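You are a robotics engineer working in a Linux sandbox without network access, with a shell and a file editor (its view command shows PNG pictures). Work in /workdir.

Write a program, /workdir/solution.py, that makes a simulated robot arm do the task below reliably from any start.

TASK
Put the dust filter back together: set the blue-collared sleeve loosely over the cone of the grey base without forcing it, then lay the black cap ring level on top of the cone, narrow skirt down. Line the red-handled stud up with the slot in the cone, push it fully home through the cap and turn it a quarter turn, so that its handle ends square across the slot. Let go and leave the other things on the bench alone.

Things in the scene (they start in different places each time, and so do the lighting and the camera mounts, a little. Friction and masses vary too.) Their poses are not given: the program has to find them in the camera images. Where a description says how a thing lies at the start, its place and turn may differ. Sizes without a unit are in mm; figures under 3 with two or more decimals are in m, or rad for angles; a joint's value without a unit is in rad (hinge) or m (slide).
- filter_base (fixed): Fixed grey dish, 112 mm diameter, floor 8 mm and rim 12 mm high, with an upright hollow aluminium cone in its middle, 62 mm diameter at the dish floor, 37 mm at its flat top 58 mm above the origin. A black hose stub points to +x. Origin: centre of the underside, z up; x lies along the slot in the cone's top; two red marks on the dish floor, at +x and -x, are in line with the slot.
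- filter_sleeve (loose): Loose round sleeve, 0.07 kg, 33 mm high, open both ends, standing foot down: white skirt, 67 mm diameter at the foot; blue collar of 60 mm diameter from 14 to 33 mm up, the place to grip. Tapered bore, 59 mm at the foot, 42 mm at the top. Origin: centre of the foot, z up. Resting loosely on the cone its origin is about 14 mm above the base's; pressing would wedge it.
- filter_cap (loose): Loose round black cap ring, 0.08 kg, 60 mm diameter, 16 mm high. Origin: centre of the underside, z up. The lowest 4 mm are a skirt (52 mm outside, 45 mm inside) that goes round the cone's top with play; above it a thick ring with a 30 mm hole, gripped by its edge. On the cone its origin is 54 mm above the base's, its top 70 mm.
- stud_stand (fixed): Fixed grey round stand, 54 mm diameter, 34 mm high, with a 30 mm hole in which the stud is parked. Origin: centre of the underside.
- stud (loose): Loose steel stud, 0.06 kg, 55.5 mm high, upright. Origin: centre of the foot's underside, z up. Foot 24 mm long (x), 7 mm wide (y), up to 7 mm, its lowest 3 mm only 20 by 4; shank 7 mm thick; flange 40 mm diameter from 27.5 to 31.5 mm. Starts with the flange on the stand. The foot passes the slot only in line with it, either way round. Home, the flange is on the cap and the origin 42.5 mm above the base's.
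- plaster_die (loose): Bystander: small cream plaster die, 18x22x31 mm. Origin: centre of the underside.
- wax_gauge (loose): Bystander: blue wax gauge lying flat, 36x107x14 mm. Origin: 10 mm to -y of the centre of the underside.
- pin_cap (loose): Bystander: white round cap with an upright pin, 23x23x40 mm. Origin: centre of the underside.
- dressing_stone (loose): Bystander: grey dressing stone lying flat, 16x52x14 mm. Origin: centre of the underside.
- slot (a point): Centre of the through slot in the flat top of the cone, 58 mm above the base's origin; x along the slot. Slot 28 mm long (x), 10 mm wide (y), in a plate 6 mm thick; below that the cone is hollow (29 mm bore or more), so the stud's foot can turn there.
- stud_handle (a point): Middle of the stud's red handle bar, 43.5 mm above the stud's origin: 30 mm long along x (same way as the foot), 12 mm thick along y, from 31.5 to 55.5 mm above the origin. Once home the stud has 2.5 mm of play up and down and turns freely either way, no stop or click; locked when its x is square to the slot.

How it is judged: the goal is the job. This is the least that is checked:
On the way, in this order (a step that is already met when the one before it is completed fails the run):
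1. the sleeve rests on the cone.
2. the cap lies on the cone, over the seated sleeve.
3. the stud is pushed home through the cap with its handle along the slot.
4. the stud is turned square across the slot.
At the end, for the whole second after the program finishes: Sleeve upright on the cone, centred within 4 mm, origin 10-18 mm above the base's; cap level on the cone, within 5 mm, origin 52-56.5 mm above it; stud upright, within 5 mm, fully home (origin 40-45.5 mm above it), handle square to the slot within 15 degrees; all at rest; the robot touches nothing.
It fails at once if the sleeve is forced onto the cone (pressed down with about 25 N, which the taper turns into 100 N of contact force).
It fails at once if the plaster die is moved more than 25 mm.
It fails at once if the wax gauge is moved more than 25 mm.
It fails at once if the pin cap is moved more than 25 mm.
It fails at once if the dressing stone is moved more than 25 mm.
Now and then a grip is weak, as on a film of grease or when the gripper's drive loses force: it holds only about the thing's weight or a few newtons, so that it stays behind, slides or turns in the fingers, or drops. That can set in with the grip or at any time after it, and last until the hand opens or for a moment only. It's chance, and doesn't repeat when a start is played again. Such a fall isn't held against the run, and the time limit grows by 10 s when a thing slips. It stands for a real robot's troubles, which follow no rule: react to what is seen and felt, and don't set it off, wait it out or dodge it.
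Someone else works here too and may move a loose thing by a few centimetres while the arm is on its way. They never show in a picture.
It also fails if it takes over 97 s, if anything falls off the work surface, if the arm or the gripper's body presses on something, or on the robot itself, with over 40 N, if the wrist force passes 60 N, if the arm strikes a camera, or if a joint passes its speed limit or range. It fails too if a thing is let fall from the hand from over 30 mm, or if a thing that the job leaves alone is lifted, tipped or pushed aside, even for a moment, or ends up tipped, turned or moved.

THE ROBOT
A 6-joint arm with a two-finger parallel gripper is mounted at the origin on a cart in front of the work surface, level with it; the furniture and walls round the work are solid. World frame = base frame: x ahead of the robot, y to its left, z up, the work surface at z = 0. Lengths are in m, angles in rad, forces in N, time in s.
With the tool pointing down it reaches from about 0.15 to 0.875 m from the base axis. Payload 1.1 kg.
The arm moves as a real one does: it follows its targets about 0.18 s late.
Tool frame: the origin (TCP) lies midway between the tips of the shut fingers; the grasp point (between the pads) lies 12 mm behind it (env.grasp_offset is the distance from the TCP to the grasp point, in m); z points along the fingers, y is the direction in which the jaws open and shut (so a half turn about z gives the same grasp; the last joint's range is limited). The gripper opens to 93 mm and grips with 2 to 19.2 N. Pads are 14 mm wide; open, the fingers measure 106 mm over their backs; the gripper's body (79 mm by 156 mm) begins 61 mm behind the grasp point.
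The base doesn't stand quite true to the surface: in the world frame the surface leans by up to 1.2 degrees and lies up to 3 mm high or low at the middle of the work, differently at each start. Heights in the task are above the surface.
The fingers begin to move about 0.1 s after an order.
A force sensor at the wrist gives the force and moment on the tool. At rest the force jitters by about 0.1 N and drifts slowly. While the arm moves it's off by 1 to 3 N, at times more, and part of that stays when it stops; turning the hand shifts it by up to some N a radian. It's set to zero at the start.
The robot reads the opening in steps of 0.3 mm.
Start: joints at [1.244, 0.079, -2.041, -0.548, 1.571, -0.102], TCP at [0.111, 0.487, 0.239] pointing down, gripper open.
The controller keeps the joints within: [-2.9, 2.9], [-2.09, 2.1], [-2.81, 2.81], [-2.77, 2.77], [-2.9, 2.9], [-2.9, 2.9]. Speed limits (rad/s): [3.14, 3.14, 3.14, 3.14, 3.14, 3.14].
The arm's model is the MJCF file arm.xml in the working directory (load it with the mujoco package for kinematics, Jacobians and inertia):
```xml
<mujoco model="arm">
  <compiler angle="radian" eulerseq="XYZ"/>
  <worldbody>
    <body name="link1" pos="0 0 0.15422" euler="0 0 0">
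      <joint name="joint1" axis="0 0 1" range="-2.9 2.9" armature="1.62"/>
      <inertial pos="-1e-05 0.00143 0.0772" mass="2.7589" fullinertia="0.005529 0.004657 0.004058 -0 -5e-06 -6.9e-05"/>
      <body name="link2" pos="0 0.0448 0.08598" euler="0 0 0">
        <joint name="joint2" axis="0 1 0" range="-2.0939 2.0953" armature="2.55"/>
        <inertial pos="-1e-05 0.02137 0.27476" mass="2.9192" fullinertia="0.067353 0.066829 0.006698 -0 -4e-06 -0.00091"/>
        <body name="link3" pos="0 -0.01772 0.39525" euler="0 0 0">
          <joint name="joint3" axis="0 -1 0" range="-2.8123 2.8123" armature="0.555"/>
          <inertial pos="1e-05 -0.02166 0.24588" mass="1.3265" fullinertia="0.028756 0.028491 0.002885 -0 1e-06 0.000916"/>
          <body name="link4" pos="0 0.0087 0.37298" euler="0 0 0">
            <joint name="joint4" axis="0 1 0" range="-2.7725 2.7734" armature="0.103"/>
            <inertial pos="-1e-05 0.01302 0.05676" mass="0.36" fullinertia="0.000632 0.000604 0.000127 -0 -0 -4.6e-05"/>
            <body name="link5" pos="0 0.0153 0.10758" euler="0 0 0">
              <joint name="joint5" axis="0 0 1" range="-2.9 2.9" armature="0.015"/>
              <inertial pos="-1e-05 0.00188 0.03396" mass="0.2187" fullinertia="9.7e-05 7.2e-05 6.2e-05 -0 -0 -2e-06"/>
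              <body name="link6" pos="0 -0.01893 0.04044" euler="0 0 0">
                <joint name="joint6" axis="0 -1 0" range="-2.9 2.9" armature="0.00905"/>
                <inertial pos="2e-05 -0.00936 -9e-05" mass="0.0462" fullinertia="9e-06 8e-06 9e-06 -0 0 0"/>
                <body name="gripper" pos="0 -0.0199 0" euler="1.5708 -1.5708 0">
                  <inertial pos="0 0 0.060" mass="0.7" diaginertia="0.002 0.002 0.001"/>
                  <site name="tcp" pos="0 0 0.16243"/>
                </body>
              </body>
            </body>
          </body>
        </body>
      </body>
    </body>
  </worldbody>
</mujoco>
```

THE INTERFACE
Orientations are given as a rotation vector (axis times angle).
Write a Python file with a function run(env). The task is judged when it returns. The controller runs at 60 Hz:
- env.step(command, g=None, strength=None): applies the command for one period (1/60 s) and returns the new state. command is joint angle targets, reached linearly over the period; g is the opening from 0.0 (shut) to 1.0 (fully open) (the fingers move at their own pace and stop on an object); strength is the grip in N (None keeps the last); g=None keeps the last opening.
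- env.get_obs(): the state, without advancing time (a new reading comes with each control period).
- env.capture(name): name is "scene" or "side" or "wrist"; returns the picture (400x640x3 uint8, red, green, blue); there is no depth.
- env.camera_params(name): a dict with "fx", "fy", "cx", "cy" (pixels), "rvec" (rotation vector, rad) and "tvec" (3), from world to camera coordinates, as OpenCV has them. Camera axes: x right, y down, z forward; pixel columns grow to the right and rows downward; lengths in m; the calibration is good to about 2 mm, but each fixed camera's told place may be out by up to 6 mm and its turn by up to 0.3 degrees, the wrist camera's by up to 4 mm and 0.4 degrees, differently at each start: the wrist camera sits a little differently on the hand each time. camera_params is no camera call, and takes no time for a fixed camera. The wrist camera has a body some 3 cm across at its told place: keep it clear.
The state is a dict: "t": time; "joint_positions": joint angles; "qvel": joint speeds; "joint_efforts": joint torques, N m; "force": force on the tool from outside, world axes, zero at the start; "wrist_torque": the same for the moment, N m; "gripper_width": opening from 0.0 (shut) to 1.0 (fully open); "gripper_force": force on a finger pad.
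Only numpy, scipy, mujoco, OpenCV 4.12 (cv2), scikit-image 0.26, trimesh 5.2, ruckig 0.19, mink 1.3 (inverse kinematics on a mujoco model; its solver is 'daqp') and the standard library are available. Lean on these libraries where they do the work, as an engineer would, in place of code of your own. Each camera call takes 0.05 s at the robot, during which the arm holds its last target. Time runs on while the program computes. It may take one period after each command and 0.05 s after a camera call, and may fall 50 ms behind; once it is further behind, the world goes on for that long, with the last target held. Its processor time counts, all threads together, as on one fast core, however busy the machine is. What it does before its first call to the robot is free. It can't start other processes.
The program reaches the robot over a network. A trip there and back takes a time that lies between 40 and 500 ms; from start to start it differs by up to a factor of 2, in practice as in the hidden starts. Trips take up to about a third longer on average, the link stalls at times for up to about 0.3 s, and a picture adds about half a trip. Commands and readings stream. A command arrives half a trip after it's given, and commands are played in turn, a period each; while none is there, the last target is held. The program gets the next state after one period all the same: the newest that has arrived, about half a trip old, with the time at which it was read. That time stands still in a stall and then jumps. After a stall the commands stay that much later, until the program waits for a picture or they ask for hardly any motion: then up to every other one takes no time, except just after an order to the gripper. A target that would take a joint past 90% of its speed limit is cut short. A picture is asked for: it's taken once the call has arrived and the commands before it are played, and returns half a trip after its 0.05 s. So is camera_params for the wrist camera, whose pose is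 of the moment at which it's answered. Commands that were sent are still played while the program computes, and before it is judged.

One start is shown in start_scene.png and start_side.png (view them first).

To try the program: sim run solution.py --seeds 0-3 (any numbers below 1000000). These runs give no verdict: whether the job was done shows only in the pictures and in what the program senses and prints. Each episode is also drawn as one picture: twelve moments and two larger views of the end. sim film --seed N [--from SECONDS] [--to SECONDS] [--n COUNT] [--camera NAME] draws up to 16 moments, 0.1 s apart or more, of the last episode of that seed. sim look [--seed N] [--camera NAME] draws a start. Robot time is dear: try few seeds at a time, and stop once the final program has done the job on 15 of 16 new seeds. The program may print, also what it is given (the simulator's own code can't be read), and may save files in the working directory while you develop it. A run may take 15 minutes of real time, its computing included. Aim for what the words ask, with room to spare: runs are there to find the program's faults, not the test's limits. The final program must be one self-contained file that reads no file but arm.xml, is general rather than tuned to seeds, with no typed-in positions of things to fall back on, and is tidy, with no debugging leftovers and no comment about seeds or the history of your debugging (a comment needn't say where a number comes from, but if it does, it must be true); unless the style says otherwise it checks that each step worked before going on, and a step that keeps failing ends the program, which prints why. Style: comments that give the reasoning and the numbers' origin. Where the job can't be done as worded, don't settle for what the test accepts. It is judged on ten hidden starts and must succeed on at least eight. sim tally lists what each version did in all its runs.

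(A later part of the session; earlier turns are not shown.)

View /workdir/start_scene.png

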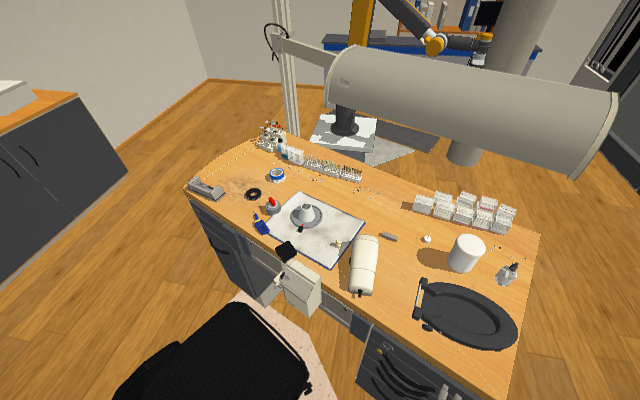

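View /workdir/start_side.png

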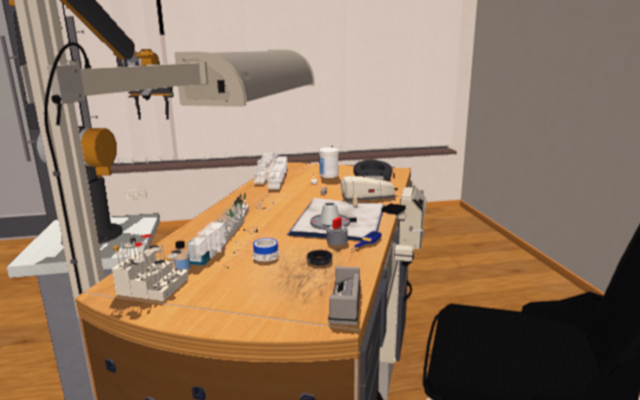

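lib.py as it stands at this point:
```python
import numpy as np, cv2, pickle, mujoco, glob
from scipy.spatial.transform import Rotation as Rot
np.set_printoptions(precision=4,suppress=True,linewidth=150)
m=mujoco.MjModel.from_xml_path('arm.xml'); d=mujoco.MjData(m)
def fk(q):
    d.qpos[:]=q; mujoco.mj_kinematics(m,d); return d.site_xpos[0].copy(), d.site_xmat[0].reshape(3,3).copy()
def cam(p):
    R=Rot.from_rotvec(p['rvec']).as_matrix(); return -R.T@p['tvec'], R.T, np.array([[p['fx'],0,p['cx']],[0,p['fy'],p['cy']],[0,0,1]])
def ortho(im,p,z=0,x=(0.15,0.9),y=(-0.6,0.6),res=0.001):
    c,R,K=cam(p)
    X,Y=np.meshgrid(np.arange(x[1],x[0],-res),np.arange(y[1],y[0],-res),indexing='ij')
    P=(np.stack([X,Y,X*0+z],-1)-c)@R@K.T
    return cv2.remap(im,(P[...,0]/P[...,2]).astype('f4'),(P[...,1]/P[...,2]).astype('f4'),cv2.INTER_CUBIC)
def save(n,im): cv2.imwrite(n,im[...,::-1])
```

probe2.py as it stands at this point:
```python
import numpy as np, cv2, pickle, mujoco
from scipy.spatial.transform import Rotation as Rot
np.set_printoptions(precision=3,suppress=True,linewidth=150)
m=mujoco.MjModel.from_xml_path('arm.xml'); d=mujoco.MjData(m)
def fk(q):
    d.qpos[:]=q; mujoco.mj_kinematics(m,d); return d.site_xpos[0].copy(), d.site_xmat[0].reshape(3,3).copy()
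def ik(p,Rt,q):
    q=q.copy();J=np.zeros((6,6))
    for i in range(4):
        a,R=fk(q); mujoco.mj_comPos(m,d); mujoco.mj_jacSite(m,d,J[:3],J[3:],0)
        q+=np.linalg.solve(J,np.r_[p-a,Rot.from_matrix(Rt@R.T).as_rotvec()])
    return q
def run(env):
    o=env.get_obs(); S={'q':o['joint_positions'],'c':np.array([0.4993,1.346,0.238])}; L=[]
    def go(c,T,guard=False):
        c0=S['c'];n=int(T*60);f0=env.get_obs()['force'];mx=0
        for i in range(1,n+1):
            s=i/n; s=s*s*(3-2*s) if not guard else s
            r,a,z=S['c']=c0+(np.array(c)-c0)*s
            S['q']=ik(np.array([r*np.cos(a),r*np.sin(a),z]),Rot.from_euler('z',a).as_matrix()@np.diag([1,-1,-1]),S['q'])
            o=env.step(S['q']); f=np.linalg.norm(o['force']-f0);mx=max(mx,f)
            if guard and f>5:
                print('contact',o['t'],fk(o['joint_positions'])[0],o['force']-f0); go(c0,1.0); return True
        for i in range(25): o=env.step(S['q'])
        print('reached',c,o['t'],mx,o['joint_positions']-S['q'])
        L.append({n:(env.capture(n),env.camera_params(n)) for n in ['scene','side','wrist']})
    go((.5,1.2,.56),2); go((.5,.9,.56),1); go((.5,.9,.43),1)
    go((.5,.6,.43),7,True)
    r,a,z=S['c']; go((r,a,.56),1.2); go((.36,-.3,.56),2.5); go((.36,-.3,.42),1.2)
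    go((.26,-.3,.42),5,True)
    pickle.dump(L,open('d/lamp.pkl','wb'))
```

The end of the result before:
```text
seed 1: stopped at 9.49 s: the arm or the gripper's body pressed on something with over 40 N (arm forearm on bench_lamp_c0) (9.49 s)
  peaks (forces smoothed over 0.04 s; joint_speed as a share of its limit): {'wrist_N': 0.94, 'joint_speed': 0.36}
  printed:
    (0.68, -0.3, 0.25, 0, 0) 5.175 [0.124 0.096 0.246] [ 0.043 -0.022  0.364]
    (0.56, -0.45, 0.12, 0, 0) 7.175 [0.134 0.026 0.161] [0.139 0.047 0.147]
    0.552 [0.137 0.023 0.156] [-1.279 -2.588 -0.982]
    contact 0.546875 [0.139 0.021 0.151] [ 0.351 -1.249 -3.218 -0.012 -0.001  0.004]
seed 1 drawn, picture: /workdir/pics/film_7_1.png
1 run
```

```bash
cd /workdir; python - <<'E'
s=open('probe2.py').read()
s=s[:s.index('def run')]+'''
def run(env):
    o=env.get_obs(); S={'q':o['joint_positions'],'c':np.array([.1114,.4873,0.238,1.346])}
    def go(c,T=None,v=None):
        c0=S['c'];c=np.array(c);guard=v is not None
        if guard:
            T=np.linalg.norm((c-c0)[:3])/v
            for i in range(20): o=env.step(S['q'])
            f0=o['force']
        n=int(T*60)
        for i in range(1,n+1):
            s=i/n; s=s*s*(3-2*s) if not guard else s
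            S['c']=c0+(c-c0)*s
            S['q']=ik(S['c'][:3],Rot.from_euler('z',S['c'][3]).as_matrix()@np.diag([1,-1,-1]),S['q'])
            o=env.step(S['q'],0.)
            if guard and np.linalg.norm(o['force']-f0)>3:
                print('contact',o['t'],fk(o['joint_positions'])[0]*1000,o['force']-f0)
                u=(c-c0)/np.linalg.norm((c-c0)[:3]); go(S['c']-.015*u,.15); return True
        if guard: print('free',c0,c,o['t'])
    def up(): go(np.r_[S['c'][:2],.5,S['c'][3]],.7)
    A=np.array([.11,-.27]);B=np.array([.325,.025]);u=(B-A)/np.linalg.norm(B-A);n=np.array([u[1],-u[0]]);y=np.arctan2(n[1],n[0])
    go((.15,.47,.53,1.2),1.2);go((.44,.17,.5,y),1.8)
    if not go((.44,.17,.33,y),v=.014): go((.425,-.03,.33,y),v=.014)
    up(); go(np.r_[B+.07*u,.49,y],.8)
    if not go(np.r_[B+.07*u,.41,y],v=.014): go(np.r_[B-.08*u,.41,y],v=.01)
    for k in (.08,.2):
        up(); go(np.r_[B-k*u,.475,y],.9); go(np.r_[B-k*u,.43,y],v=.008)
        up(); go(np.r_[B-k*u+.045*n,.5,y],.6);go(np.r_[B-k*u+.045*n,.42,y],.7); go(np.r_[B-k*u,.42,y],v=.008)
    up(); go(np.r_[.28,.06,.49,y],1.2); go(np.r_[.28,.06,.41,y],v=.012)
    print(u,n)
'''
open('probe5.py','w').write(s)
E
sim run probe5.py --seeds 1
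```

```text
seed 1: ran (81.13 s)
  peaks (forces smoothed over 0.04 s; joint_speed as a share of its limit): {'wrist_N': 13.23, 'joint_speed': 0.33}
  printed:
    free [ 0.44  0.17  0.5  -0.63] [ 0.44  0.17  0.33 -0.63] 15.425
    free [ 0.44  0.17  0.33 -0.63] [ 0.425 -0.03   0.33  -0.63 ] 30.075
    free [ 0.366  0.082  0.49  -0.63 ] [ 0.366  0.082  0.41  -0.63 ] 37.6083
    contact 45.025 [326.151  26.675 410.039] [ 3.024  1.568 -0.929]
    contact 51.0917 [277.942 -39.653 445.614] [-1.374  0.559  2.719]
    contact 57.725 [289.109 -47.847 420.03 ] [ 2.881 -0.98  -0.651]
    contact 63.6417 [ 207.235 -136.675  446.908] [-0.93   0.806  3.01 ]
    contact 70.6917 [ 215.759 -142.845  420.031] [ 2.683 -1.295 -0.953]
    free [ 0.28  0.06  0.49 -0.63] [ 0.28  0.06  0.41 -0.63] 79.7417
    [0.589 0.808] [ 0.808 -0.589]
seed 1 drawn, picture: /workdir/pics/film_8_1.png
1 run
```

```bash
cd /workdir; cat > kin.py <<'E'
from lib import *
OFF=0.0448-0.01772+0.0087+0.0153
def aik(p,R,branch=1):
    z=R[...,2]; w=p-z*(0.16243+0.0199+0.01893)
    r=np.hypot(w[...,0],w[...,1]); q1=np.arctan2(w[...,1],w[...,0])-np.arcsin(OFF/r)
    er=np.stack([np.cos(q1),np.sin(q1),0*q1],-1); et=np.stack([-np.sin(q1),np.cos(q1),0*q1],-1); ez=np.array([0,0,1.])
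    a=branch*np.cross(z,et); a/=np.linalg.norm(a,axis=-1,keepdims=True)
    q5=branch*np.arccos(-(z*et).sum(-1))
    j4=w-a*0.14802; u=(j4*er).sum(-1); v=j4[...,2]-0.2402
    c=(u*u+v*v-.39525**2-.37298**2)/(2*.39525*.37298); e=np.arccos(np.clip(c,-1,1))
    q2=np.arctan2(u,v)-np.arctan2(.37298*np.sin(e),.39525+.37298*np.cos(e))
    q4=(np.arctan2((a*er).sum(-1),a[...,2])-q2-e+np.pi)%(2*np.pi)-np.pi
    q6=np.arctan2(-(a*R[...,1]).sum(-1),(a*R[...,0]).sum(-1))
    el=er*(.39525*np.sin(q2))[...,None]+ez*(.2402+.39525*np.cos(q2))[...,None]+et*.027
    return np.stack([q1,q2,-e,q4,q5,q6],-1),el,j4-et*.0153,et*.045+ez*.2402
B=np.array([.3215,.020]);U=np.array([.612,.791]);N=np.array([U[1],-U[0]]);B=B+N*.009
def dist(a,b):
    P=a[...,None,:]+(b-a)[...,None,:]*np.linspace(0,1,40)[:,None]
    s=(P[...,:2]-B)@U;n=(P[...,:2]-B)@N
    return np.sqrt(np.maximum(s,0)**2+np.maximum(abs(n+.012)-.012,0)**2+np.maximum(abs(P[...,2]-.415)-.031,0)**2).min(-1)
def RR(dirn,tilt,yaw=0):
    e=np.stack(np.broadcast_arrays(dirn,tilt,yaw),-1); return (Rot.from_euler('ZYZ',e.reshape(-1,3)).as_matrix()@np.diag([1,-1,-1.])).reshape(e.shape[:-1]+(3,3))
E
python - <<'E'
from kin import *
for q in ([.2,.5,-1.8,-.6,1.3,.4],[.2,.9,-1.2,2.5,-1.3,.4]): print(aik(*fk(np.array(q)),np.sign(q[4]))[0])
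D,T=np.meshgrid(np.radians(np.arange(-180,180,10)),np.radians(np.arange(0,66,5)))
R=RR(D,T)
ys=np.arange(.2,-.45,-.05)
for br,z,need in[(1,.01,.04),(1,.01,.034),(1,.045,.04),(1,.087,.04),(-1,.01,.04),(-1,.11,.04)]:
  print('branch',br,'z',z,need);print('     ',' '.join('%8.2f'%y for y in ys))
  for x in np.arange(.72,.33,-.04):
    row=[]
    for y in ys:
        q,el,j4,sh=aik(np.array([x,y,z])+.0115*R[...,2],R,br)
        c=dist(el,j4);ok=(c>need)&(dist(sh,el)>.055)&(q[...,2]<-.3)&(abs(q[...,3])<2.55)
        if ok.any():
            i=np.where(ok.any(1))[0][0];j=np.argmax(c[i]*ok[i]);row.append('%3d/%4d'%(round(np.degrees(T[i,0])),round(np.degrees(D[0,j]))))
        else: row.append('    --  ')
    print('%.2f '%x,' '.join(row))
E
```

```text
[ 0.2  0.5 -1.8 -0.6  1.3  0.4]
[ 0.2  0.9 -1.2  2.5 -1.3  0.4]
branch 1 z 0.01 0.04
          0.20     0.15     0.10     0.05     0.00    -0.05    -0.10    -0.15    -0.20    -0.25    -0.30    -0.35    -0.40
0.72    0/-180  10/ 100  30/ 100  45/  10  45/   0  45/ -10  45/ -10  40/ -20  40/ -20  35/ -30  30/ -30  25/ -30  15/ -30
0.68    0/-180   5/  90  20/  90  45/ 120  55/   0  55/ -10  55/ -10  50/ -20  45/ -30  45/ -30  40/ -30  30/ -30  25/ -30
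0.64    0/-180   0/-180  10/  90  25/  80  65/-150  60/-160  60/-160  60/-170  55/ -30  50/ -30  45/ -30  40/ -30  35/ -40
0.60    0/-180   0/-180  10/  90  25/  90  45/  90  65/-150  65/-150  60/-170  60/-180  60/-180  55/ -30  50/ -30  45/ -40
0.56    0/-180   0/-180  10/ 100  25/ 100  45/ 100  65/ 130  60/-160  65/-160  60/-170  60/-180  60/ 170  55/ -40  50/ -40
0.52    0/-160   0/-180   5/ 100  25/ 100  40/ 100  65/  90  30/ -50  20/ -40  65/-160  65/-170  60/-180  60/ 170  55/ -40
0.48    0/-160   0/-180   0/-180  15/ 110  35/ 100  45/ -50  35/ -40  30/ -40  20/ -40     --    60/-180  60/ 170  60/ 120
0.44    0/-180   0/-180   0/-160   0/-160  15/ 100  50/  90  45/ -40  35/ -40  30/ -40  20/ -40  65/-170  65/  90  60/ 100
0.40    0/-180   0/-180   0/-180   0/-180   0/-160  25/  80  50/ -40  45/ -40  35/ -40  30/ -40  20/ -40  65/  90  65/  90
0.36    0/-180   0/-180   0/-180   0/-180   0/-180   0/-180  60/ -60  50/ -40  45/ -40  35/ -40  30/ -40  20/ -40  60/  90
branch 1 z 0.01 0.034
          0.20     0.15     0.10     0.05     0.00    -0.05    -0.10    -0.15    -0.20    -0.25    -0.30    -0.35    -0.40
0.72    0/-180  10/ 100  30/ 100  45/  10  45/   0  45/ -10  45/ -10  40/ -20  40/ -20  35/ -30  30/ -30  25/ -30  15/ -30
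0.68    0/-180   5/  90  20/  90  45/ 120  55/   0  55/ -10  55/ -10  50/ -20  45/ -30  45/ -30  40/ -30  30/ -30  25/ -30
0.64    0/-180   0/-180   5/  80  20/  80  65/-150  60/-160  60/-160  60/-170  55/ -30  50/ -30  45/ -30  40/ -30  35/ -40
0.60    0/-180   0/-180   5/  90  25/  90  40/  90  65/-150  65/-150  60/-170  60/-180  60/-180  55/ -30  50/ -30  45/ -40
0.56    0/-180   0/-180   5/ 100  20/ 100  40/ 100  65/ 130  60/-160  65/-160  60/-170  60/-180  60/ 170  55/ -40  50/ -40
0.52    0/-160   0/-180   5/ 100  20/ 100  35/ 100  35/ -40  25/ -40  15/ -40  65/-160  65/-170  60/-180  60/ 170  55/ -40
0.48    0/-160   0/-180   0/-180  10/ 120  30/ 100  40/ -40  35/ -40  25/ -40  15/ -40     --    60/-180  60/ 170  60/ 120
0.44    0/-180   0/-180   0/-160   0/-160  10/ 110  40/  90  40/ -40  35/ -40  25/ -40  15/ -40  65/-170  65/  90  60/ 100
0.40    0/-180   0/-180   0/-180   0/-180   0/-160  15/  90  50/ -40  40/ -40  35/ -40  25/ -40  15/ -40  65/  90  65/  90
0.36    0/-180   0/-180   0/-180   0/-180   0/-180   0/-180  25/  70  50/ -40  40/ -40  35/ -40  25/ -40  15/ -40  60/  90
branch 1 z 0.045 0.04
          0.20     0.15     0.10     0.05     0.00    -0.05    -0.10    -0.15    -0.20    -0.25    -0.30    -0.35    -0.40
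0.72    0/-160   5/  90  20/ 100  45/  10  50/  20  45/ -10  45/ -10  45/ -30  40/ -20  35/ -30  30/ -30  25/ -30  20/ -30
0.68    0/-180   0/-180  10/  80  25/  80  55/   0  55/ -10  55/ -10  50/ -20  50/ -20  45/ -30  40/ -30  35/ -30  30/ -30
0.64    0/-180   0/-180  10/  80  25/  70  45/  80  65/ -10  65/ -20  60/ -20  60/ -30  55/ -30  50/ -30  45/ -30  35/ -40
0.60    0/-180   0/-180  10/  90  25/  90  45/  90  25/ -40  15/ -40   5/ -40  65/ -30  60/ -30  55/ -30  50/ -30  45/ -40
0.56    0/-180   0/-180  10/ 100  25/ 100  40/ -40  30/ -40  20/ -40  15/ -40   5/ -40     --    65/ -30  60/ -30  50/ -40
0.52    0/-180   0/-180   5/ 100  20/ 110  40/ 100  40/ -40  30/ -40  20/ -40  15/ -40   5/ -40     --    65/ -40  60/ -40
0.48    0/-180   0/-180   0/-180  10/ 130  25/ 110  45/ -40  35/ -30  30/ -40  20/ -40  15/ -40   5/ -40     --    65/ -40
0.44    0/-180   0/-180   0/-180   0/-180   5/ 140  25/ 100  45/ -40  35/ -40  30/ -40  20/ -40  15/ -40   5/ -40     --  
0.40    0/-180   0/-180   0/-180   0/-180   0/-180   5/ 130  35/  90  45/ -40  35/ -40  30/ -40  20/ -40  15/ -40   5/ -40
0.36    0/-180   0/-180   0/-180   0/-180   0/-180   0/-180   0/-180  50/ -40  45/ -40  35/ -40  30/ -40  20/ -40  15/ -40
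branch 1 z 0.087 0.04
          0.20     0.15     0.10     0.05     0.00    -0.05    -0.10    -0.15    -0.20    -0.25    -0.30    -0.35    -0.40
0.72    0/-180   0/-160   0/-180  15/  70     --    50/ -30  45/ -20  45/  10  40/ -20  35/ -20  35/ -50  30/   0  20/ -30
0.68    0/-180   0/-180   5/  60  15/  50  20/ -70  10/ -40   5/  70  55/ -40  50/ -30  45/ -30  40/ -30  35/ -30  30/ -30
0.64    0/-160   0/-160   5/  60  20/  50  20/ -40  15/ -40   5/ -40   0/-180  60/ -30  55/ -30  50/ -30  45/ -50  40/ -10
0.60    0/-180   0/-160  10/  80  25/  40  30/ -40  20/ -30  10/ -30   5/ -40   0/-180   0/-180  60/ -40  55/ -50  45/ -40
0.56    0/-180   0/-180  10/ 100  25/ 100  35/ -30  25/ -30  20/ -30  10/ -30   5/ -40   0/-180   0/-180  60/ -30  55/ -50
0.52    0/-180   0/-180   5/ 100  20/ 130  35/ 120  35/ -30  25/ -30  20/ -30  10/ -30   5/ -40   0/-180   0/-180  60/ -40
0.48    0/-180   0/-180   0/-180  10/ 150  15/ 140  35/ 110  35/ -30  25/ -30  20/ -30  15/ -40   5/ -40   0/-180   0/-160
0.44    0/-160   0/-180   0/-160   0/-180   5/ 150  10/ 140  40/ -30  35/ -30  25/ -30  20/ -40  15/ -40   5/ -40   0/-180
0.40    0/-160   0/-180   0/-180   0/-180   0/-160   0/-180  10/ 140  40/ -30  35/ -40  30/ -40  20/ -40  15/ -40   5/ -40
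0.36    0/-180   0/-180   0/-180   0/-180   0/-180   0/-180   0/-180   5/ 150  45/ -40  35/ -40  30/ -40  20/ -40  15/ -40
branch -1 z 0.01 0.04
          0.20     0.15     0.10     0.05     0.00    -0.05    -0.10    -0.15    -0.20    -0.25    -0.30    -0.35    -0.40
0.72   35/-170  35/ 170  30/-180  30/ 170  30/ 160  30/-170  30/ 170  35/-180  35/ 170  40/ 170  45/ 170  50/ 140  55/ 160
0.68   30/ 170  25/-180  25/ 160  25/-150  25/-150  25/-160  25/-170  25/-180  30/-170  30/ 170  35/ 160  40/ 160  45/ 150
0.64   20/-170  20/ 170  20/ 160  30/ 130  35/ 120  20/-150  20/-160  20/-170  20/ 170  25/-180  30/-180  35/ 170  40/ 130
0.60   15/-180  15/ 160  20/ 140  25/ 120  35/ 110  35/-120  40/ 100  25/-140  15/ 140  20/-180  20/ 160  25/ 130  30/ 160
0.56   10/-180  10/ 150  20/ 120  30/ 110  50/-110  55/ 100  45/-120  50/-130  50/  90  25/-150  15/ 160  20/ 170  25/ 120
0.52    5/ 170   5/ 140  15/ 110  30/ 100  45/ 100  50/-110  55/-120  55/ 160  45/-130  45/  80  25/-150  15/ 170  20/ 120
0.48    0/-180   0/-180  15/  90  25/ 150  40/ 130  60/  90  40/ 170  45/ 160  55/-130  60/-140  35/  70  35/-150  15/ 110
0.44    0/-160   0/-180  10/  90  20/ 130  35/ 120  60/-110  30/ 160  35/ 150  45/ 160  55/ 150  50/-140  50/-150  25/  70
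0.40    0/-180   0/-180   5/ 100  15/ 120  35/ 110  65/  90  25/ 170  30/ 160  35/ 150  45/ 130  55/  60  50/  60  45/  60
0.36    0/-160   0/-180   0/-180  15/ 100  30/ 100  55/ 110  20/ 170  25/ 160  30/ 160  35/ 130  45/ 130  55/ 130  45/  50
branch -1 z 0.11 0.04
          0.20     0.15     0.10     0.05     0.00    -0.05    -0.10    -0.15    -0.20    -0.25    -0.30    -0.35    -0.40
0.72   40/-180  35/-180  45/ 150  45/ 140  55/-130  50/-140  45/-150  35/-180  50/-160  50/-170  45/ 160  50/ 160  55/ 150
0.68   30/-170  30/ 170  35/ 150  45/ 130  55/ 120  60/ 170  60/ 110  55/-140  50/-150  45/-160  40/-180  45/ 130  50/ 130
0.64   25/-170  25/ 170  35/ 140  45/ 130  45/ 170  50/ 170  55/ 170  60/ 100  55/-140  55/ 100  45/-160  35/ 170  40/ 160
0.60   20/-170  20/ 170  25/ 140  35/ 160  35/ 170  40/ 170  45/ 170  50/ 170  55/ 160  60/  90  55/-150  50/-160  35/ 120
0.56   20/ 160  15/ 170  25/ 130  25/ 160  30/-170  30/ 170  35/ 170  40/ 160  45/ 160  55/ 160  60/ 150  65/-150  55/-160
0.52   15/ 160  10/ 170  15/ 140  15/ 160  20/-170  25/-170  30/-180  35/-180  40/ 170  45/ 160  50/ 150  60/ 150     --  
0.48   10/ 160  10/ 140   5/ 150  10/ 130  10/ 170  15/-180  20/-180  25/ 170  30/ 160  35/ 150  45/ 160  50/ 150  60/  70
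0.44    5/ 150   5/ 120   0/-180   5/ 110   5/-140  10/-160  15/-170  20/-180  25/ 170  30/ 160  35/ 150  45/ 120  50/ 130
0.40    0/-180   0/-180   0/-180  10/ 100   5/-100   0/-180   5/-170  10/ 170  15/ 160  20/ 150  30/ 130  35/ 130  45/ 120
0.36    0/-180   0/-180   0/-180  10/  90  10/ -80   0/-180   0/-180   5/-160  10/-180  15/ 130  20/ 130  30/ 120  35/ 130
```

```bash
cd /workdir; python - <<'E'
s=open('probe5.py').read()
s=s[:s.index("    go((.15,.47,.53,1.2)")]+'''    go((.15,.47,.53,1.2),1.2);go((.44,.17,.5,y),1.8)
    for k in (.06,.2):
        up(); go(np.r_[B-k*u-.05*n,.5,y],1.2);go(np.r_[B-k*u-.05*n,.43,y],.7); go(np.r_[B-k*u,.43,y],v=.008)
    up()
    def creep(c,v):
        c0=S['c'];c=np.array(c);n=int(60*np.linalg.norm((c-c0)[:3])/v);E=[]
        for i in range(1,n+1):
            S['c']=c0+(c-c0)*i/n
            S['q']=ik(S['c'][:3],Rot.from_euler('z',S['c'][3]).as_matrix()@np.diag([1,-1,-1]),S['q'])
            o=env.step(S['q'],0.)
            d.qpos[:]=o['joint_positions'];mujoco.mj_forward(m,d);E.append(o['joint_efforts']-d.qfrc_bias)
            if i%60==0: print(S['c'],E[-1][:3])
            if i>90 and abs(E[-1]-E[-20])[1]>.8:
                print('ARM contact',o['joint_positions'].tolist(),E[-1]-E[-20],o['force']); go(S['c']+[0,0,.02,0],.15); return
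        print('arm free',o['joint_positions'].tolist())
    go((.6,-.25,.5,-.4),1.5);go((.6,-.27,.2,-.4),1.5);go((.58,-.27,.075,-.4),1.5)
    creep((.585,-.272,.012,-.4),.006) 
    go((.58,-.27,.13,-.4),1);go((.68,-.02,.13,0),1.5);go((.68,-.02,.08,0),1)
    creep((.68,-.02,.012,0),.006) 
'''
open('probe6.py','w').write(s)
from kin import *
for p in [(.58,-.27,.075),(.585,-.272,.012),(.63,-.145,.13),(.68,-.02,.13),(.68,-.02,.08),(.68,-.02,.012)]:
    q,el,j4,sh=aik(np.array(p),RR(0,0));print(p,dist(sh,el),dist(el,j4))
E
sim run probe6.py --seeds 1
```

```text
(0.58, -0.27, 0.075) 0.05993387366597489 0.0589204485639978
(0.585, -0.272, 0.012) 0.018702649083729147 0.06003067718720386
(0.63, -0.145, 0.13) 0.09826781338450429 0.05262047928290311
(0.68, -0.02, 0.13) 0.09667653232591224 0.03838909052932033
(0.68, -0.02, 0.08) 0.0723969524360145 0.02753501447618932
(0.68, -0.02, 0.012) 0.03302107707760266 0.02016890212893305
seed 1: ran (38.8 s)
  peaks (forces smoothed over 0.04 s; joint_speed as a share of its limit): {'wrist_N': 13.67, 'joint_speed': 0.35}
  printed:
    contact 9.7083 [272.137 -10.695 429.97 ] [-3.403  1.879  1.772]
    contact 16.125 [ 186.56  -121.589  429.97 ] [-3.869  2.731  1.279]
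    [ 0.58  -0.27   0.069 -0.4  ] [-1.203  2.925 -0.873]
    [ 0.581 -0.27   0.063 -0.4  ] [-0.769  2.93   0.571]
    [ 0.581 -0.271  0.057 -0.4  ] [0.191 2.922 1.142]
    [ 0.582 -0.271  0.051 -0.4  ] [1.649 2.929 1.155]
    [ 0.582 -0.271  0.045 -0.4  ] [1.54  2.923 1.148]
    [ 0.583 -0.271  0.039 -0.4  ] [1.454 2.933 1.151]
    ARM contact [-0.514798692022112, 0.737190685037494, -1.7488655466954146, -0.9154682185212694, 1.5708217518364909, -0.11490869798117637] [-0.126  0.946  0.023  0.009  0.009  0.002] [-0.455  0.061  0.174]
    [ 0.68  -0.02   0.074  0.   ] [ 1.348  2.949 -0.948]
    [ 0.68  -0.02   0.068  0.   ] [ 1.338  2.972 -0.973]
    [ 0.68  -0.02   0.062  0.   ] [ 1.309  2.963 -0.969]
    [ 0.68  -0.02   0.056  0.   ] [ 1.267  2.981 -0.97 ]
    [ 0.68 -0.02  0.05  0.  ] [ 1.296  3.759 -1.277]
    ARM contact [-0.10462412062956404, 0.7715482011602441, -1.6178036166085414, -0.8192466902817124, 1.5707111420406232, -0.10456015950826482] [ 0.047  0.81  -0.331  0.008 -0.002  0.005] [-0.951  0.2    0.211]
seed 1 drawn, picture: /workdir/pics/film_9_1.png
1 run
```

```bash
cd /workdir; python - <<'E'
import re
from lib import *
o=np.array([[289.109,-47.847],[215.759,-142.845]]);i=np.array([[272.137,-10.695],[186.56,-121.589]])
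for a in(o,i): u=a[0]-a[1];u/=np.linalg.norm(u);print(u)
n=np.array([u[1],-u[0]]);print(o@n-7,i@n+7,np.array([326.151,26.675])@u)
s=open('kin.py').read()
s=s.replace("B=np.array([.3215,.020]);U=np.array([.612,.791]);N=np.array([U[1],-U[0]]);B=B+N*.009","U=np.array([.611,.7916]);N=np.array([U[1],-U[0]]);B=U*.212+N*.2511").replace('.012','.011').replace('40)','150)')
open('kin.py','w').write(s)
from kin import *
for q in ([-0.514798692022112, 0.737190685037494, -1.7488655466954146, -0.9154682185212694, 1.5708217518364909, -0.11490869798117637],[-0.10462412062956404, 0.7715482011602441, -1.6178036166085414, -0.8192466902817124, 1.5707111420406232, -0.10456015950826482]):
    q,el,j4,sh=aik(*fk(np.array(q)));print(fk(q)[0],dist(sh,el),dist(el,j4))
for r,a,z in[(.549,-.45,.12),(.55,-.45,.12),(.63,-.1,.085)]:
    q,el,j4,sh=aik(np.array([r*np.cos(a),r*np.sin(a),z]),RR(0,0));print(dist(sh,el),dist(el,j4))
E
sim film --seed 1 --from 26 --to 38 --n 4 --camera side; sim film --seed 1 --from 26 --to 38 --n 4 --camera scene
```

```text
[0.6111 0.7915]
[0.6109 0.7917]
[251.1128 251.0812] [228.9789 228.9789] 220.37624817084884
[ 0.5832 -0.2712  0.0359] 0.03608496006199114 0.05883640907861824
[ 0.6802 -0.0201  0.05  ] 0.05719694048006294 0.02346261023830568
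0.134016386817838 0.026212334117266926
0.13350658880039157 0.026736263204297204
0.0955604379692589 0.025353253790874754
picture: /workdir/pics/part_3_1.png
picture: /workdir/pics/part_4_1.png
```

```bash
cd /workdir; sed -i 's/150)/60)/; s/U\*.212/U*.210/' kin.py; python - <<'E'
from kin import *
D,T=np.meshgrid(np.radians(np.arange(-180,180,10)),np.radians(np.arange(0,61,5)))
R=RR(D,T)
ys=np.arange(.15,-.45,-.05)
for br,z,tm in[(1,.01,0),(1,.01,30),(1,.01,45),(1,.01,60),(-1,.01,60),(1,.024,45),(1,.04,0),(1,.04,30),(1,.04,45),(1,.087,0),(1,.087,35)]:
  print('branch',br,'z',z,'max tilt',tm);print('     ',' '.join('%11.2f'%y for y in ys))
  for x in np.arange(.72,.33,-.04):
    row=[]
    for y in ys:
        q,el,j4,sh=aik(np.array([x,y,z])+.007*R[...,2],R,br)
        c=np.minimum(dist(el,j4)-.027,dist(sh,el)-.037);ok=(q[...,2]<-.3)&(abs(q[...,3])<2.65)&(T<np.radians(tm+1))
        c=np.where(ok,np.minimum(c,.03),-.099);i=np.unravel_index(np.argmax(c-T*1e-3),c.shape)
        row.append('%3d:%2d/%4d'%(c[i]*1000,round(np.degrees(T[i])),round(np.degrees(D[i]))))
    print('%.2f '%x,' '.join(row))
E
```

```text
branch 1 z 0.01 max tilt 0
             0.15        0.10        0.05       -0.00       -0.05       -0.10       -0.15       -0.20       -0.25       -0.30       -0.35       -0.40
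0.72    8: 0/-180  -8: 0/-180 -18: 0/-180 -25: 0/-180 -34: 0/-180 -37: 0/-180 -37: 0/-180 -37: 0/-180 -37: 0/-180 -37: 0/-180 -29: 0/-180 -12: 0/-180
0.68   22: 0/-180   7: 0/-160  -8: 0/-160 -12: 0/-180 -13: 0/-180 -23: 0/-180 -34: 0/-180 -37: 0/-180 -37: 0/-180 -37: 0/-180 -37: 0/-180 -33: 0/-180
0.64   26: 0/-180   4: 0/-160 -13: 0/-160 -18: 0/-180  -5: 0/-160  -5: 0/-180 -16: 0/-180 -27: 0/-180 -37: 0/-180 -37: 0/-180 -37: 0/-180 -37: 0/-180
0.60   27: 0/-180   1: 0/-180 -21: 0/-180 -26: 0/-180 -14: 0/-180   0: 0/-180   0: 0/-180 -11: 0/-180 -23: 0/-180 -34: 0/-180 -37: 0/-180 -37: 0/-180
0.56   30: 0/-180   3: 0/-160 -23: 0/-180 -27: 0/-180 -25: 0/-180 -10: 0/-180   2: 0/-180   2: 0/-180  -8: 0/-180 -20: 0/-180 -34: 0/-180 -37: 0/-180
0.52   30: 0/-180   7: 0/-180 -20: 0/-180 -27: 0/-180 -27: 0/-180 -23: 0/-180  -8: 0/-160   4: 0/-180   4: 0/-180  -7: 0/-180 -20: 0/-180 -33: 0/-180
0.48   30: 0/-180  17: 0/-180  -1: 0/-180 -18: 0/-180 -27: 0/-180 -27: 0/-180 -21: 0/-160  -7: 0/-160   5: 0/-180   4: 0/-180  -7: 0/-180 -20: 0/-180
0.44   30: 0/-180  30: 0/-180  18: 0/-180   0: 0/-180 -17: 0/-180 -27: 0/-180 -27: 0/-180 -21: 0/-160  -6: 0/-180   6: 0/-180   3: 0/-180  -8: 0/-180
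0.40   30: 0/-180  30: 0/-180  30: 0/-180  19: 0/-180   1: 0/-180 -16: 0/-180 -27: 0/-180 -27: 0/-180 -20: 0/-180  -6: 0/-160   6: 0/-180   2: 0/-180
0.36   30: 0/-180  30: 0/-180  30: 0/-180  30: 0/-180  19: 0/-180   1: 0/-180 -15: 0/-180 -27: 0/-180 -27: 0/-180 -20: 0/-160  -7: 0/-180   5: 0/-180
branch 1 z 0.01 max tilt 30
             0.15        0.10        0.05       -0.00       -0.05       -0.10       -0.15       -0.20       -0.25       -0.30       -0.35       -0.40
0.72   30:20/  70  27:30/ 100   6:30/ 100 -15:30/  90 -31:15/  90 -33:30/ -20 -21:30/ -20  -6:30/ -20  13:30/ -20  30:30/ -40  30:25/ -50  30:20/ -60
0.68   30:10/  80  30:30/  80  15:30/  90  -1:25/  90 -11:15/  80 -21:15/  80 -32: 5/  80 -37: 0/-180 -24:30/ -20  -4:30/ -30  20:30/ -30  30:30/ -60
0.64   30: 5/  30  30:20/  60  24:30/  90   4:30/  70   1:10/ -10  -3:15/  70 -14:10/  70 -26:10/  70 -36: 5/  90 -35:30/ -30 -14:30/ -30  10:30/ -30
0.60   30: 5/  30  30:20/  60  25:30/  90   6:30/ -60   8:20/ -50   8:10/ -30   1:10/  50 -10: 5/  40 -22: 5/  50 -34: 0/-180 -37: 0/-180 -20:30/ -40
0.56   30: 0/-180  30:15/  90  28:30/ 100   1:30/  90  12:30/ -40  12:20/ -40  13:15/   0   4:10/  40  -7: 5/  10 -20: 5/  30 -34: 0/-180 -37: 0/-180
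0.52   30: 0/-180  30:15/  70  30:30/  80   5:30/ 100   4:30/ -40  16:30/ -40  17:25/ -70  16:15/ -10   6:10/  20  -6: 5/ -20 -19: 5/ -80 -33: 5/-120
0.48   30: 0/-180  30:10/  70  30:25/  90  15:30/ 100  -7:30/ -40   6:30/ -40  18:30/ -40  21:25/ -20  18:15/ -10   6: 5/ -30  -5: 5/ -60 -19: 5/ -90
0.44   30: 0/-180  30: 0/-180  30:10/ 100  30:30/ 100   7:30/  90  -7:30/ -40   6:30/ -40  19:30/ -40  22:25/ -50  18:15/ -70   6:10/ -80  -6:10/-100
0.40   30: 0/-180  30: 0/-180  30: 0/-180  30:15/  70  22:30/  90   0:30/  80  -7:30/ -40   6:30/ -40  20:30/ -40  22:25/ -50  18:15/ -70   6:10/-100
0.36   30: 0/-180  30: 0/-180  30: 0/-180  30: 0/-180  30:20/  70  13:30/  70  -9:30/  70  -8:30/ -40   6:30/ -40  20:30/ -40  21:25/ -60  16:15/ -70
branch 1 z 0.01 max tilt 45
             0.15        0.10        0.05       -0.00       -0.05       -0.10       -0.15       -0.20       -0.25       -0.30       -0.35       -0.40
0.72   30:20/  70  30:35/  80  30:45/   0  30:45/   0  30:45/ -20  30:45/ -30  30:45/ -40  30:40/ -40  30:35/ -40  30:30/ -40  30:25/ -50  30:20/ -60
0.68   30:10/  80  30:30/  80  27:45/ 100   4:45/  90 -11:15/  80  -8:45/ -10   5:45/ -20  25:45/ -20  30:45/ -40  30:40/ -50  30:35/ -50  30:30/ -60
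0.64   30: 5/  30  30:20/  60  30:35/  80  15:45/  90   1:10/ -10  -3:15/  70 -14:10/  70 -17:45/ -20   1:45/ -20  26:45/ -30  30:45/ -60  30:35/ -40
0.60   30: 5/  30  30:20/  60  30:35/  80  21:45/ 100   8:20/ -50   8:10/ -30   1:10/  50 -10: 5/  40 -20:45/ 160 -11:45/ -30  13:45/ -30  30:45/ -60
0.56   30: 0/-180  30:15/  90  30:35/  70  23:45/ 100  12:30/ -40  12:20/ -40  13:15/   0   4:10/  40  -7: 5/  10 -19:45/ 150 -16:45/ 150   8:45/ -40
0.52   30: 0/-180  30:15/  70  30:30/  80  27:45/ 100  14:40/ -60  17:35/ -70  17:25/ -70  16:15/ -10   6:10/  20  -6: 5/ -20 -18:45/ 140 -15:45/ 140
0.48   30: 0/-180  30:10/  70  30:25/  90  30:45/  90  15:45/ -40  20:40/ -50  19:35/ -60  21:25/ -20  18:15/ -10   6: 5/ -30  -5: 5/ -60 -18:45/ 130
0.44   30: 0/-180  30: 0/-180  30:10/ 100  30:30/ 100  15:45/  90  18:45/ -40  22:40/ -40  22:35/ -60  22:25/ -50  18:15/ -70   6:10/ -80  -6:10/-100
0.40   30: 0/-180  30: 0/-180  30: 0/-180  30:15/  70  29:45/  80   6:45/ -40  19:45/ -40  24:40/ -40  23:35/ -60  22:25/ -50  18:15/ -70   6:10/-100
0.36   30: 0/-180  30: 0/-180  30: 0/-180  30: 0/-180  30:20/  70  16:45/  70   7:45/ -40  20:45/ -40  24:40/ -40  22:35/ -60  21:25/ -60  16:15/ -70
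branch 1 z 0.01 max tilt 60
             0.15        0.10        0.05       -0.00       -0.05       -0.10       -0.15       -0.20       -0.25       -0.30       -0.35       -0.40
0.72   30:20/  70  30:35/  80  30:45/   0  30:45/   0  30:45/ -20  30:45/ -30  30:45/ -40  30:40/ -40  30:35/ -40  30:30/ -40  30:25/ -50  30:20/ -60
0.68   30:10/  80  30:30/  80  30:50/  90  30:55/ -10  30:55/ -20  30:55/ -30  30:50/ -20  30:50/ -40  30:45/ -40  30:40/ -50  30:35/ -50  30:30/ -60
0.64   30: 5/  30  30:20/  60  30:35/  80  22:60/ 100  17:60/-170  28:60/ -10  30:60/ -30  30:55/ -30  30:55/ -50  30:50/ -50  30:45/ -60  30:35/ -40
0.60   30: 5/  30  30:20/  60  30:35/  80  30:55/  80  18:60/-170  21:60/-180  24:60/ 170  26:60/ 170  30:60/ -40  30:55/ -40  30:50/ -50  30:45/ -60
0.56   30: 0/-180  30:15/  90  30:35/  70  30:55/  80  18:60/-160  16:60/-160  21:60/-170  24:60/-180  28:60/ 160  29:60/ 150  30:60/ -60  30:50/ -40
0.52   30: 0/-180  30:15/  70  30:30/  80  30:50/  90  14:40/ -60  21:60/-160  17:25/ -70  19:60/-170  23:60/-180  26:60/ 130  30:60/ 140  30:60/ -60
0.48   30: 0/-180  30:10/  70  30:25/  90  30:45/  90  22:60/-150  20:40/ -50  19:35/ -60  22:60/-170  18:15/ -10  18:60/-180  27:60/ 160  30:60/ 130
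0.44   30: 0/-180  30: 0/-180  30:10/ 100  30:30/ 100  26:60/  90  18:50/ -60  23:60/-160  22:35/ -60  22:25/ -50  22:60/ 110  24:60/ 110  26:60/ 110
0.40   30: 0/-180  30: 0/-180  30: 0/-180  30:15/  70  30:50/  80  23:60/-150  30:60/-160  24:40/ -40  23:35/ -60  22:25/ -50  21:60/ 100  23:60/ 100
0.36   30: 0/-180  30: 0/-180  30: 0/-180  30: 0/-180  30:20/  70  30:60/-150  30:60/-160  20:50/ -60  24:40/ -40  22:35/ -60  21:25/ -60  18:60/  90
branch -1 z 0.01 max tilt 60
             0.15        0.10        0.05       -0.00       -0.05       -0.10       -0.15       -0.20       -0.25       -0.30       -0.35       -0.40
0.72   30:35/-180  30:30/-180  30:30/-180  30:30/-170  30:30/-180  30:30/-180  30:35/-180  30:35/ 160  30:40/ 150  30:45/ 140  30:50/ 140  30:55/ 140
0.68   30:25/-180  30:20/-180  30:20/-180  30:20/-180  30:20/-180  30:20/-180  30:25/-180  30:25/ 160  30:30/ 150  30:35/ 140  30:40/ 140  30:45/ 140
0.64   30:15/-180  30:15/-150  30:15/ 150  30:25/ 120  30:15/ 140  30:15/-170  30:15/ 160  30:20/-180  30:20/ 150  30:25/ 150  30:30/ 150  30:40/ 130
0.60   30:10/-180  30:15/ 130  30:30/ 110  30:40/-110  30:35/ 100  30:40/-120  30:30/-130  30:15/-160  30:15/ 140  30:20/-180  30:25/ 120  30:30/ 130
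0.56   30: 5/ 150  30:20/ 110  30:35/ 110  30:45/ 100  30:45/-110  30:50/  90  30:55/  90  30:35/-130  30:25/-140  30:15/-180  30:20/-180  30:20/ 140
0.52   30: 5/  90  30:20/ 100  30:35/ 100  30:50/ 100  30:55/-110  30:60/-120  30:50/-120  30:55/-130  30:55/  80  30:30/-140  30:15/ 100  30:15/ 130
0.48   30: 5/  20  30:20/  80  30:35/  90  30:50/  90  30:60/ -30  21:55/  80  29:55/-120  30:60/-130  30:50/-130  30:50/-140  30:25/  70  30:10/ 130
0.44   30: 0/-180  30:15/  80  30:25/ 130  30:45/ 120  25:55/  80  21:55/-110  30:60/-120  30:60/ -50  24:60/  70  30:50/  60  30:40/  60  30:35/  60
0.40   30: 0/-180  30:10/ 100  30:25/ 110  30:45/  90  30:60/  80  18:25/-180  25:60/-120  23:35/ 150  30:60/ -40  30:60/-140  30:60/-150  30:45/-150
0.36   30: 0/-180  30: 5/  70  30:20/ 100  30:40/ 100  30:60/ 110  22:60/-110  21:25/ 170  22:30/ 160  24:35/ 130  30:60/ -50  30:55/  50  30:50/  50
branch 1 z 0.024 max tilt 45
             0.15        0.10        0.05       -0.00       -0.05       -0.10       -0.15       -0.20       -0.25       -0.30       -0.35       -0.40
0.72   30:20/  70  30:35/  80  30:45/   0  26:45/   0  30:45/ -10  30:45/ -20  30:45/ -40  30:40/ -40  30:35/ -30  30:30/ -30  30:25/ -40  30:20/ -60
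0.68   30: 5/  50  30:20/  90  28:45/ 100   8:45/  90  -3: 5/  90 -12:10/  90   0:45/ -20  20:45/ -20  30:45/ -40  30:40/ -40  30:35/ -50  30:30/ -60
0.64   30: 5/  30  30:20/  60  30:35/  80  20:45/  90   5:10/ -50   4: 5/  60  -5:10/  70 -17:10/  70  -3:45/ -20  21:45/ -30  30:45/ -50  30:35/ -30
0.60   30: 5/  20  30:20/  60  30:35/  80  20:45/  90  12:25/ -60  13:15/ -20  10:10/  40  -1: 5/  50 -13: 5/  60 -16:45/ -30   8:45/ -30  30:45/ -50
0.56   30: 0/-180  30:15/  90  30:35/  70  23:45/ 100  16:35/ -60  18:25/ -50  18:15/ -40  14:10/  30   1: 5/  30 -11: 5/  40 -24:45/ -30   2:45/ -40
0.52   30: 0/-180  30:15/  70  30:30/  80  28:45/ 100  17:40/ -40  21:35/ -50  21:30/ -70  21:20/ -10  16: 5/   0   3: 5/   0 -10: 5/ -90 -24: 5/-130
0.48   30: 0/-180  30:10/  70  30:20/ 110  30:40/ 100  15:45/ -40  22:45/ -60  25:35/ -40  24:30/ -10  23:20/ -10  16: 5/ -30   3: 5/ -60 -10: 5/-110
0.44   30: 0/-180  30: 0/-180  30:10/  80  30:25/ 100  21:45/  90  18:45/ -40  25:45/ -60  27:35/ -40  25:30/ -10  24:20/ -10  16: 5/ -60   2: 5/ -90
0.40   30: 0/-180  30: 0/-180  30: 0/-180  30: 5/  80  30:30/  90  10:45/  80  19:45/ -40  27:45/ -60  27:35/ -40  25:30/ -10  23:20/ -70  15:10/-100
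0.36   30: 0/-180  30: 0/-180  30: 0/-180  30: 0/-180  30: 5/  50  24:45/  80   6:45/ -40  20:45/ -40  26:45/ -60  27:35/ -40  25:30/ -10  21:20/ -70
branch 1 z 0.04 max tilt 0
             0.15        0.10        0.05       -0.00       -0.05       -0.10       -0.15       -0.20       -0.25       -0.30       -0.35       -0.40
0.72   16: 0/-180   6: 0/-180  -3: 0/-180  -7: 0/-180 -16: 0/-180 -26: 0/-180 -35: 0/-180 -37: 0/-180 -37: 0/-180 -37: 0/-180 -37: 0/-180 -25: 0/-160
0.68   27: 0/-180   9: 0/-180  -6: 0/-180 -10: 0/-180   1: 0/-180  -5: 0/-180 -16: 0/-180 -28: 0/-180 -37: 0/-180 -37: 0/-180 -37: 0/-180 -37: 0/-180
0.64   27: 0/-180   5: 0/-180 -12: 0/-180 -18: 0/-180  -5: 0/-180   6: 0/-180   2: 0/-180  -8: 0/-180 -21: 0/-180 -34: 0/-180 -37: 0/-180 -37: 0/-180
0.60   27: 0/-180   2: 0/-180 -21: 0/-180 -27: 0/-180 -16: 0/-180  -2: 0/-180  10: 0/-180   8: 0/-180  -4: 0/-180 -17: 0/-180 -31: 0/-180 -37: 0/-180
0.56   30: 0/-180   4: 0/-160 -22: 0/-180 -27: 0/-180 -27: 0/-180 -14: 0/-180  -1: 0/-180  11: 0/-180  11: 0/-180  -1: 0/-180 -15: 0/-180 -30: 0/-180
0.52   30: 0/-180   7: 0/-180 -18: 0/-160 -27: 0/-180 -27: 0/-180 -27: 0/-180 -15: 0/-180   0: 0/-160  12: 0/-180  13: 0/-180   0: 0/-180 -14: 0/-180
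0.48   30: 0/-180  20: 0/-180   2: 0/-180 -13: 0/-160 -27: 0/-180 -27: 0/-180 -27: 0/-180 -15: 0/-180   0: 0/-180  12: 0/-180  13: 0/-180   0: 0/-180
0.44   30: 0/-180  30: 0/-180  25: 0/-180   8: 0/-160  -8: 0/-180 -26: 0/-180 -27: 0/-180 -27: 0/-180 -16: 0/-180  -1: 0/-180  12: 0/-180  12: 0/-180
0.40   30: 0/-180  30: 0/-180  30: 0/-180  30: 0/-180  14: 0/-180  -4: 0/-180 -22: 0/-180 -27: 0/-180 -27: 0/-180 -16: 0/-180  -1: 0/-160  12: 0/-160
0.36   30: 0/-180  30: 0/-180  30: 0/-180  30: 0/-180  30: 0/-180  19: 0/-180   0: 0/-180 -20: 0/-180 -27: 0/-180 -27: 0/-180 -16: 0/-160  -1: 0/-160
branch 1 z 0.04 max tilt 30
             0.15        0.10        0.05       -0.00       -0.05       -0.10       -0.15       -0.20       -0.25       -0.30       -0.35       -0.40
0.72   30:15/  90  29:30/ 100  11:30/ 100  -3:20/ 100 -12:15/ 100 -23:15/ 100 -33: 5/ 140 -17:30/ -20   2:30/ -20  29:30/ -20  30:25/ -30  30:20/ -50
0.68   30: 5/  20  30:20/  70  25:30/  90   8:30/  70   3: 5/  20  -2:10/  90 -14:10/  90 -26:10/ 100 -35:30/ -20 -16:30/ -30   9:30/ -30  30:30/ -50
0.64   30: 5/  20  30:20/  50  25:30/  80   9:25/ -60  11:15/ -50  11: 5/ -30   4:10/  80  -8:10/  80 -20: 5/  90 -33: 5/-170 -26:30/ -30   0:30/ -30
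0.60   30: 5/  20  30:20/  60  26:30/  90  10:30/ -40  17:30/ -70  19:20/ -70  17:10/   0   9:10/  60  -3: 5/  70 -17: 5/  80 -31: 5/ 100 -32:30/ -30
0.56   30: 0/-180  30:15/  90  29:30/ 100   3:30/ -30  15:30/ -40  23:30/ -60  24:20/ -50  22:10/ -20  12: 5/  40  -1: 0/-180 -15: 0/-180 -30: 5/-170
0.52   30: 0/-180  30:15/  70  30:30/  80   7:30/ 110   6:30/ -30  18:30/ -40  27:30/ -50  26:20/ -40  24:10/ -40  13: 5/  20   0: 0/-180 -14: 5/-140
0.48   30: 0/-180  30:10/-180  30:20/ 100  23:30/ 110   1:30/ 100   6:30/ -30  19:30/ -40  30:30/ -40  28:25/ -70  24:15/ -80  14: 5/ -80   0: 5/-120
0.44   30: 0/-180  30: 0/-180  30: 5/-180  30:20/ 100  19:30/ 100  -2:30/  90   6:30/ -30  19:30/ -40  30:30/ -50  29:25/ -70  25:15/ -80  13: 5/-100
0.40   30: 0/-180  30: 0/-180  30: 0/-180  30: 0/-180  30:20/  90  14:30/  90  -9:30/  80   5:30/ -40  19:30/ -40  30:30/ -50  28:25/ -70  24:10/ -40
0.36   30: 0/-180  30: 0/-180  30: 0/-180  30: 0/-180  30: 0/-180  30:25/  80   7:25/  80 -10:30/ -40   5:30/ -40  19:30/ -40  30:30/ -50  27:20/ -40
branch 1 z 0.04 max tilt 45
             0.15        0.10        0.05       -0.00       -0.05       -0.10       -0.15       -0.20       -0.25       -0.30       -0.35       -0.40
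0.72   30:15/  90  30:35/  90  26:45/  10  20:45/   0  27:45/ -10  30:45/ -20  30:45/ -40  30:40/ -30  30:35/ -30  30:35/ -50  30:25/ -30  30:20/ -50
0.68   30: 5/  20  30:20/  70  30:40/  90  14:40/  90   3: 5/  20  -2:10/  90  -5:45/ -20  14:45/ -20  30:45/ -40  30:40/ -40  30:35/ -40  30:30/ -50
0.64   30: 5/  20  30:20/  50  30:35/  70  21:45/  80  11:15/ -50  11: 5/ -30   4:10/  80  -8:10/  80  -9:45/ -20  16:45/ -30  30:45/ -50  30:40/ -60
0.60   30: 5/  20  30:20/  60  30:35/  70  20:45/  90  17:30/ -70  19:20/ -70  17:10/   0   9:10/  60  -3: 5/  70 -17: 5/  80   3:45/ -30  30:45/ -50
0.56   30: 0/-180  30:15/  90  29:30/ 100  24:45/ 100  20:35/ -50  23:30/ -60  24:20/ -50  22:10/ -20  12: 5/  40  -1: 0/-180 -15: 0/-180  -2:45/ -40
0.52   30: 0/-180  30:15/  70  30:30/  80  29:45/ 100  21:45/ -60  24:35/ -40  27:30/ -50  26:20/ -40  24:10/ -40  13: 5/  20   0: 0/-180 -14: 5/-140
0.48   30: 0/-180  30:10/-180  30:20/ 100  30:40/ 100  17:45/ -40  27:45/ -50  29:40/ -60  30:30/ -40  28:25/ -70  24:15/ -80  14: 5/ -80   0: 5/-120
0.44   30: 0/-180  30: 0/-180  30: 5/-180  30:20/ 100  26:45/  90  19:45/ -40  29:45/ -40  30:40/ -60  30:30/ -50  29:25/ -70  25:15/ -80  13: 5/-100
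0.40   30: 0/-180  30: 0/-180  30: 0/-180  30: 0/-180  30:20/  90  17:45/  80  20:45/ -40  30:45/ -50  30:40/ -60  30:30/ -50  28:25/ -70  24:10/ -40
0.36   30: 0/-180  30: 0/-180  30: 0/-180  30: 0/-180  30: 0/-180  30:25/  80   7:25/  80  20:45/ -40  30:45/ -50  30:40/ -60  30:30/ -50  27:20/ -40
branch 1 z 0.087 max tilt 0
             0.15        0.10        0.05       -0.00       -0.05       -0.10       -0.15       -0.20       -0.25       -0.30       -0.35       -0.40
0.72   30: 0/-180  16: 0/-180   4: 0/-180   1: 0/-180   8: 0/-180  -1: 0/-180 -12: 0/-180 -25: 0/-180 -37: 0/-180 -37: 0/-180 -37: 0/-180 -37: 0/-180
0.68   30: 0/-180  14: 0/-180   0: 0/-180  -3: 0/-180   7: 0/-180  17: 0/-180   9: 0/-180  -2: 0/-180 -16: 0/-180 -31: 0/-180 -37: 0/-180 -37: 0/-180
0.64   30: 0/-180   8: 0/-180  -8: 0/-180 -14: 0/-180  -1: 0/-180  10: 0/-180  21: 0/-180  18: 0/-180   4: 0/-180  -9: 0/-180 -25: 0/-180 -37: 0/-180
0.60   29: 0/-180   3: 0/-180 -19: 0/-180 -26: 0/-180 -14: 0/-180  -1: 0/-180  11: 0/-180  22: 0/-180  23: 0/-180   9: 0/-180  -6: 0/-180 -23: 0/-180
0.56   30: 0/-180   5: 0/-160 -22: 0/-180 -27: 0/-180 -27: 0/-180 -16: 0/-180  -2: 0/-180  10: 0/-180  22: 0/-180  27: 0/-180  12: 0/-180  -4: 0/-180
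0.52   30: 0/-180   8: 0/-180 -20: 0/-180 -27: 0/-180 -27: 0/-180 -27: 0/-180 -19: 0/-160  -4: 0/-180   9: 0/-180  22: 0/-180  28: 0/-180  12: 0/-180
0.48   30: 0/-180  19: 0/-180   2: 0/-180 -13: 0/-180 -27: 0/-180 -27: 0/-180 -27: 0/-180 -21: 0/-180  -5: 0/-180   9: 0/-180  22: 0/-180  28: 0/-180
0.44   30: 0/-180  30: 0/-180  27: 0/-180  11: 0/-180  -4: 0/-180 -23: 0/-180 -27: 0/-180 -27: 0/-180 -23: 0/-180  -6: 0/-180   8: 0/-180  22: 0/-180
0.40   30: 0/-180  30: 0/-180  30: 0/-180  30: 0/-180  21: 0/-180   3: 0/-180 -16: 0/-180 -27: 0/-180 -27: 0/-180 -23: 0/-180  -6: 0/-180   9: 0/-180
0.36   30: 0/-180  30: 0/-180  30: 0/-180  30: 0/-180  30: 0/-180  30: 0/-180  10: 0/-160 -12: 0/-180 -27: 0/-180 -27: 0/-180 -23: 0/-180  -5: 0/-180
branch 1 z 0.087 max tilt 35
             0.15        0.10        0.05       -0.00       -0.05       -0.10       -0.15       -0.20       -0.25       -0.30       -0.35       -0.40
0.72   30: 0/-180  30:15/  80  30:35/ 100  15:35/  90   9: 5/-150   3:15/ 110  -7:15/ 120  -5:35/ -20  23:35/ -20  17:30/ -20  30:35/ -70  30:30/ -80
0.68   30: 0/-180  30:15/  50  30:30/  70  18:35/  70  19:15/ -80  19: 5/-110  13:10/ 110   0:10/ 120 -12:10/ 130  -6:35/ -30  30:35/ -30  30:30/ -20
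0.64   30: 0/-180  30:15/  50  30:30/  60  22:30/ -50  25:25/ -60  27:15/ -50  26: 5/ -40  20:10/ 100   6:10/ 110  -7:10/ 120 -20:35/ -30  14:35/ -30
0.60   30: 5/   0  30:20/  30  30:35/  40  23:35/ -40  30:35/ -60  30:25/ -60  30:15/ -60  30:10/ -90  24: 5/ 110  10: 5/ 120  -4: 5/ 140 -20:10/ 160
0.56   30: 0/-180  30:15/  80  30:30/ 100  18:35/ -30  28:35/ -40  30:30/ -50  30:20/ -40  30:15/ -60  30:10/ -90  27: 5/ 100  12: 5/ 130  -3: 5/ 150
0.52   30: 0/-180  30:15/  60  30:30/  80  20:35/ 120  21:35/ -30  30:35/ -40  30:30/ -60  30:20/ -50  30:15/ -70  30: 5/ -40  28: 5/-170  13: 5/ 170
0.48   30: 0/-180  30: 5/ 120  30:15/ 120  30:25/ 120  19:35/ 110  21:35/ -30  30:35/ -50  30:30/ -60  30:20/ -50  30:15/ -70  30: 5/ -40  28: 5/-160
0.44   30: 0/-180  30: 0/-180  30: 5/-180  30:10/-180  30:25/ 110  17:35/ 100  20:35/ -30  30:35/ -50  30:30/ -60  30:20/ -50  30:15/ -70  30: 5/ -40
0.40   30: 0/-180  30: 0/-180  30: 0/-180  30: 0/-180  30: 5/-180  30:20/ 100  13:30/ 100  19:35/ -40  30:35/ -50  30:30/ -60  30:20/ -50  30:15/ -70
0.36   30: 0/-180  30: 0/-180  30: 0/-180  30: 0/-180  30: 0/-180  30: 0/-180  30:15/-180  11:15/ 140  19:35/ -40  30:35/ -50  30:30/ -70  30:20/ -50
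```

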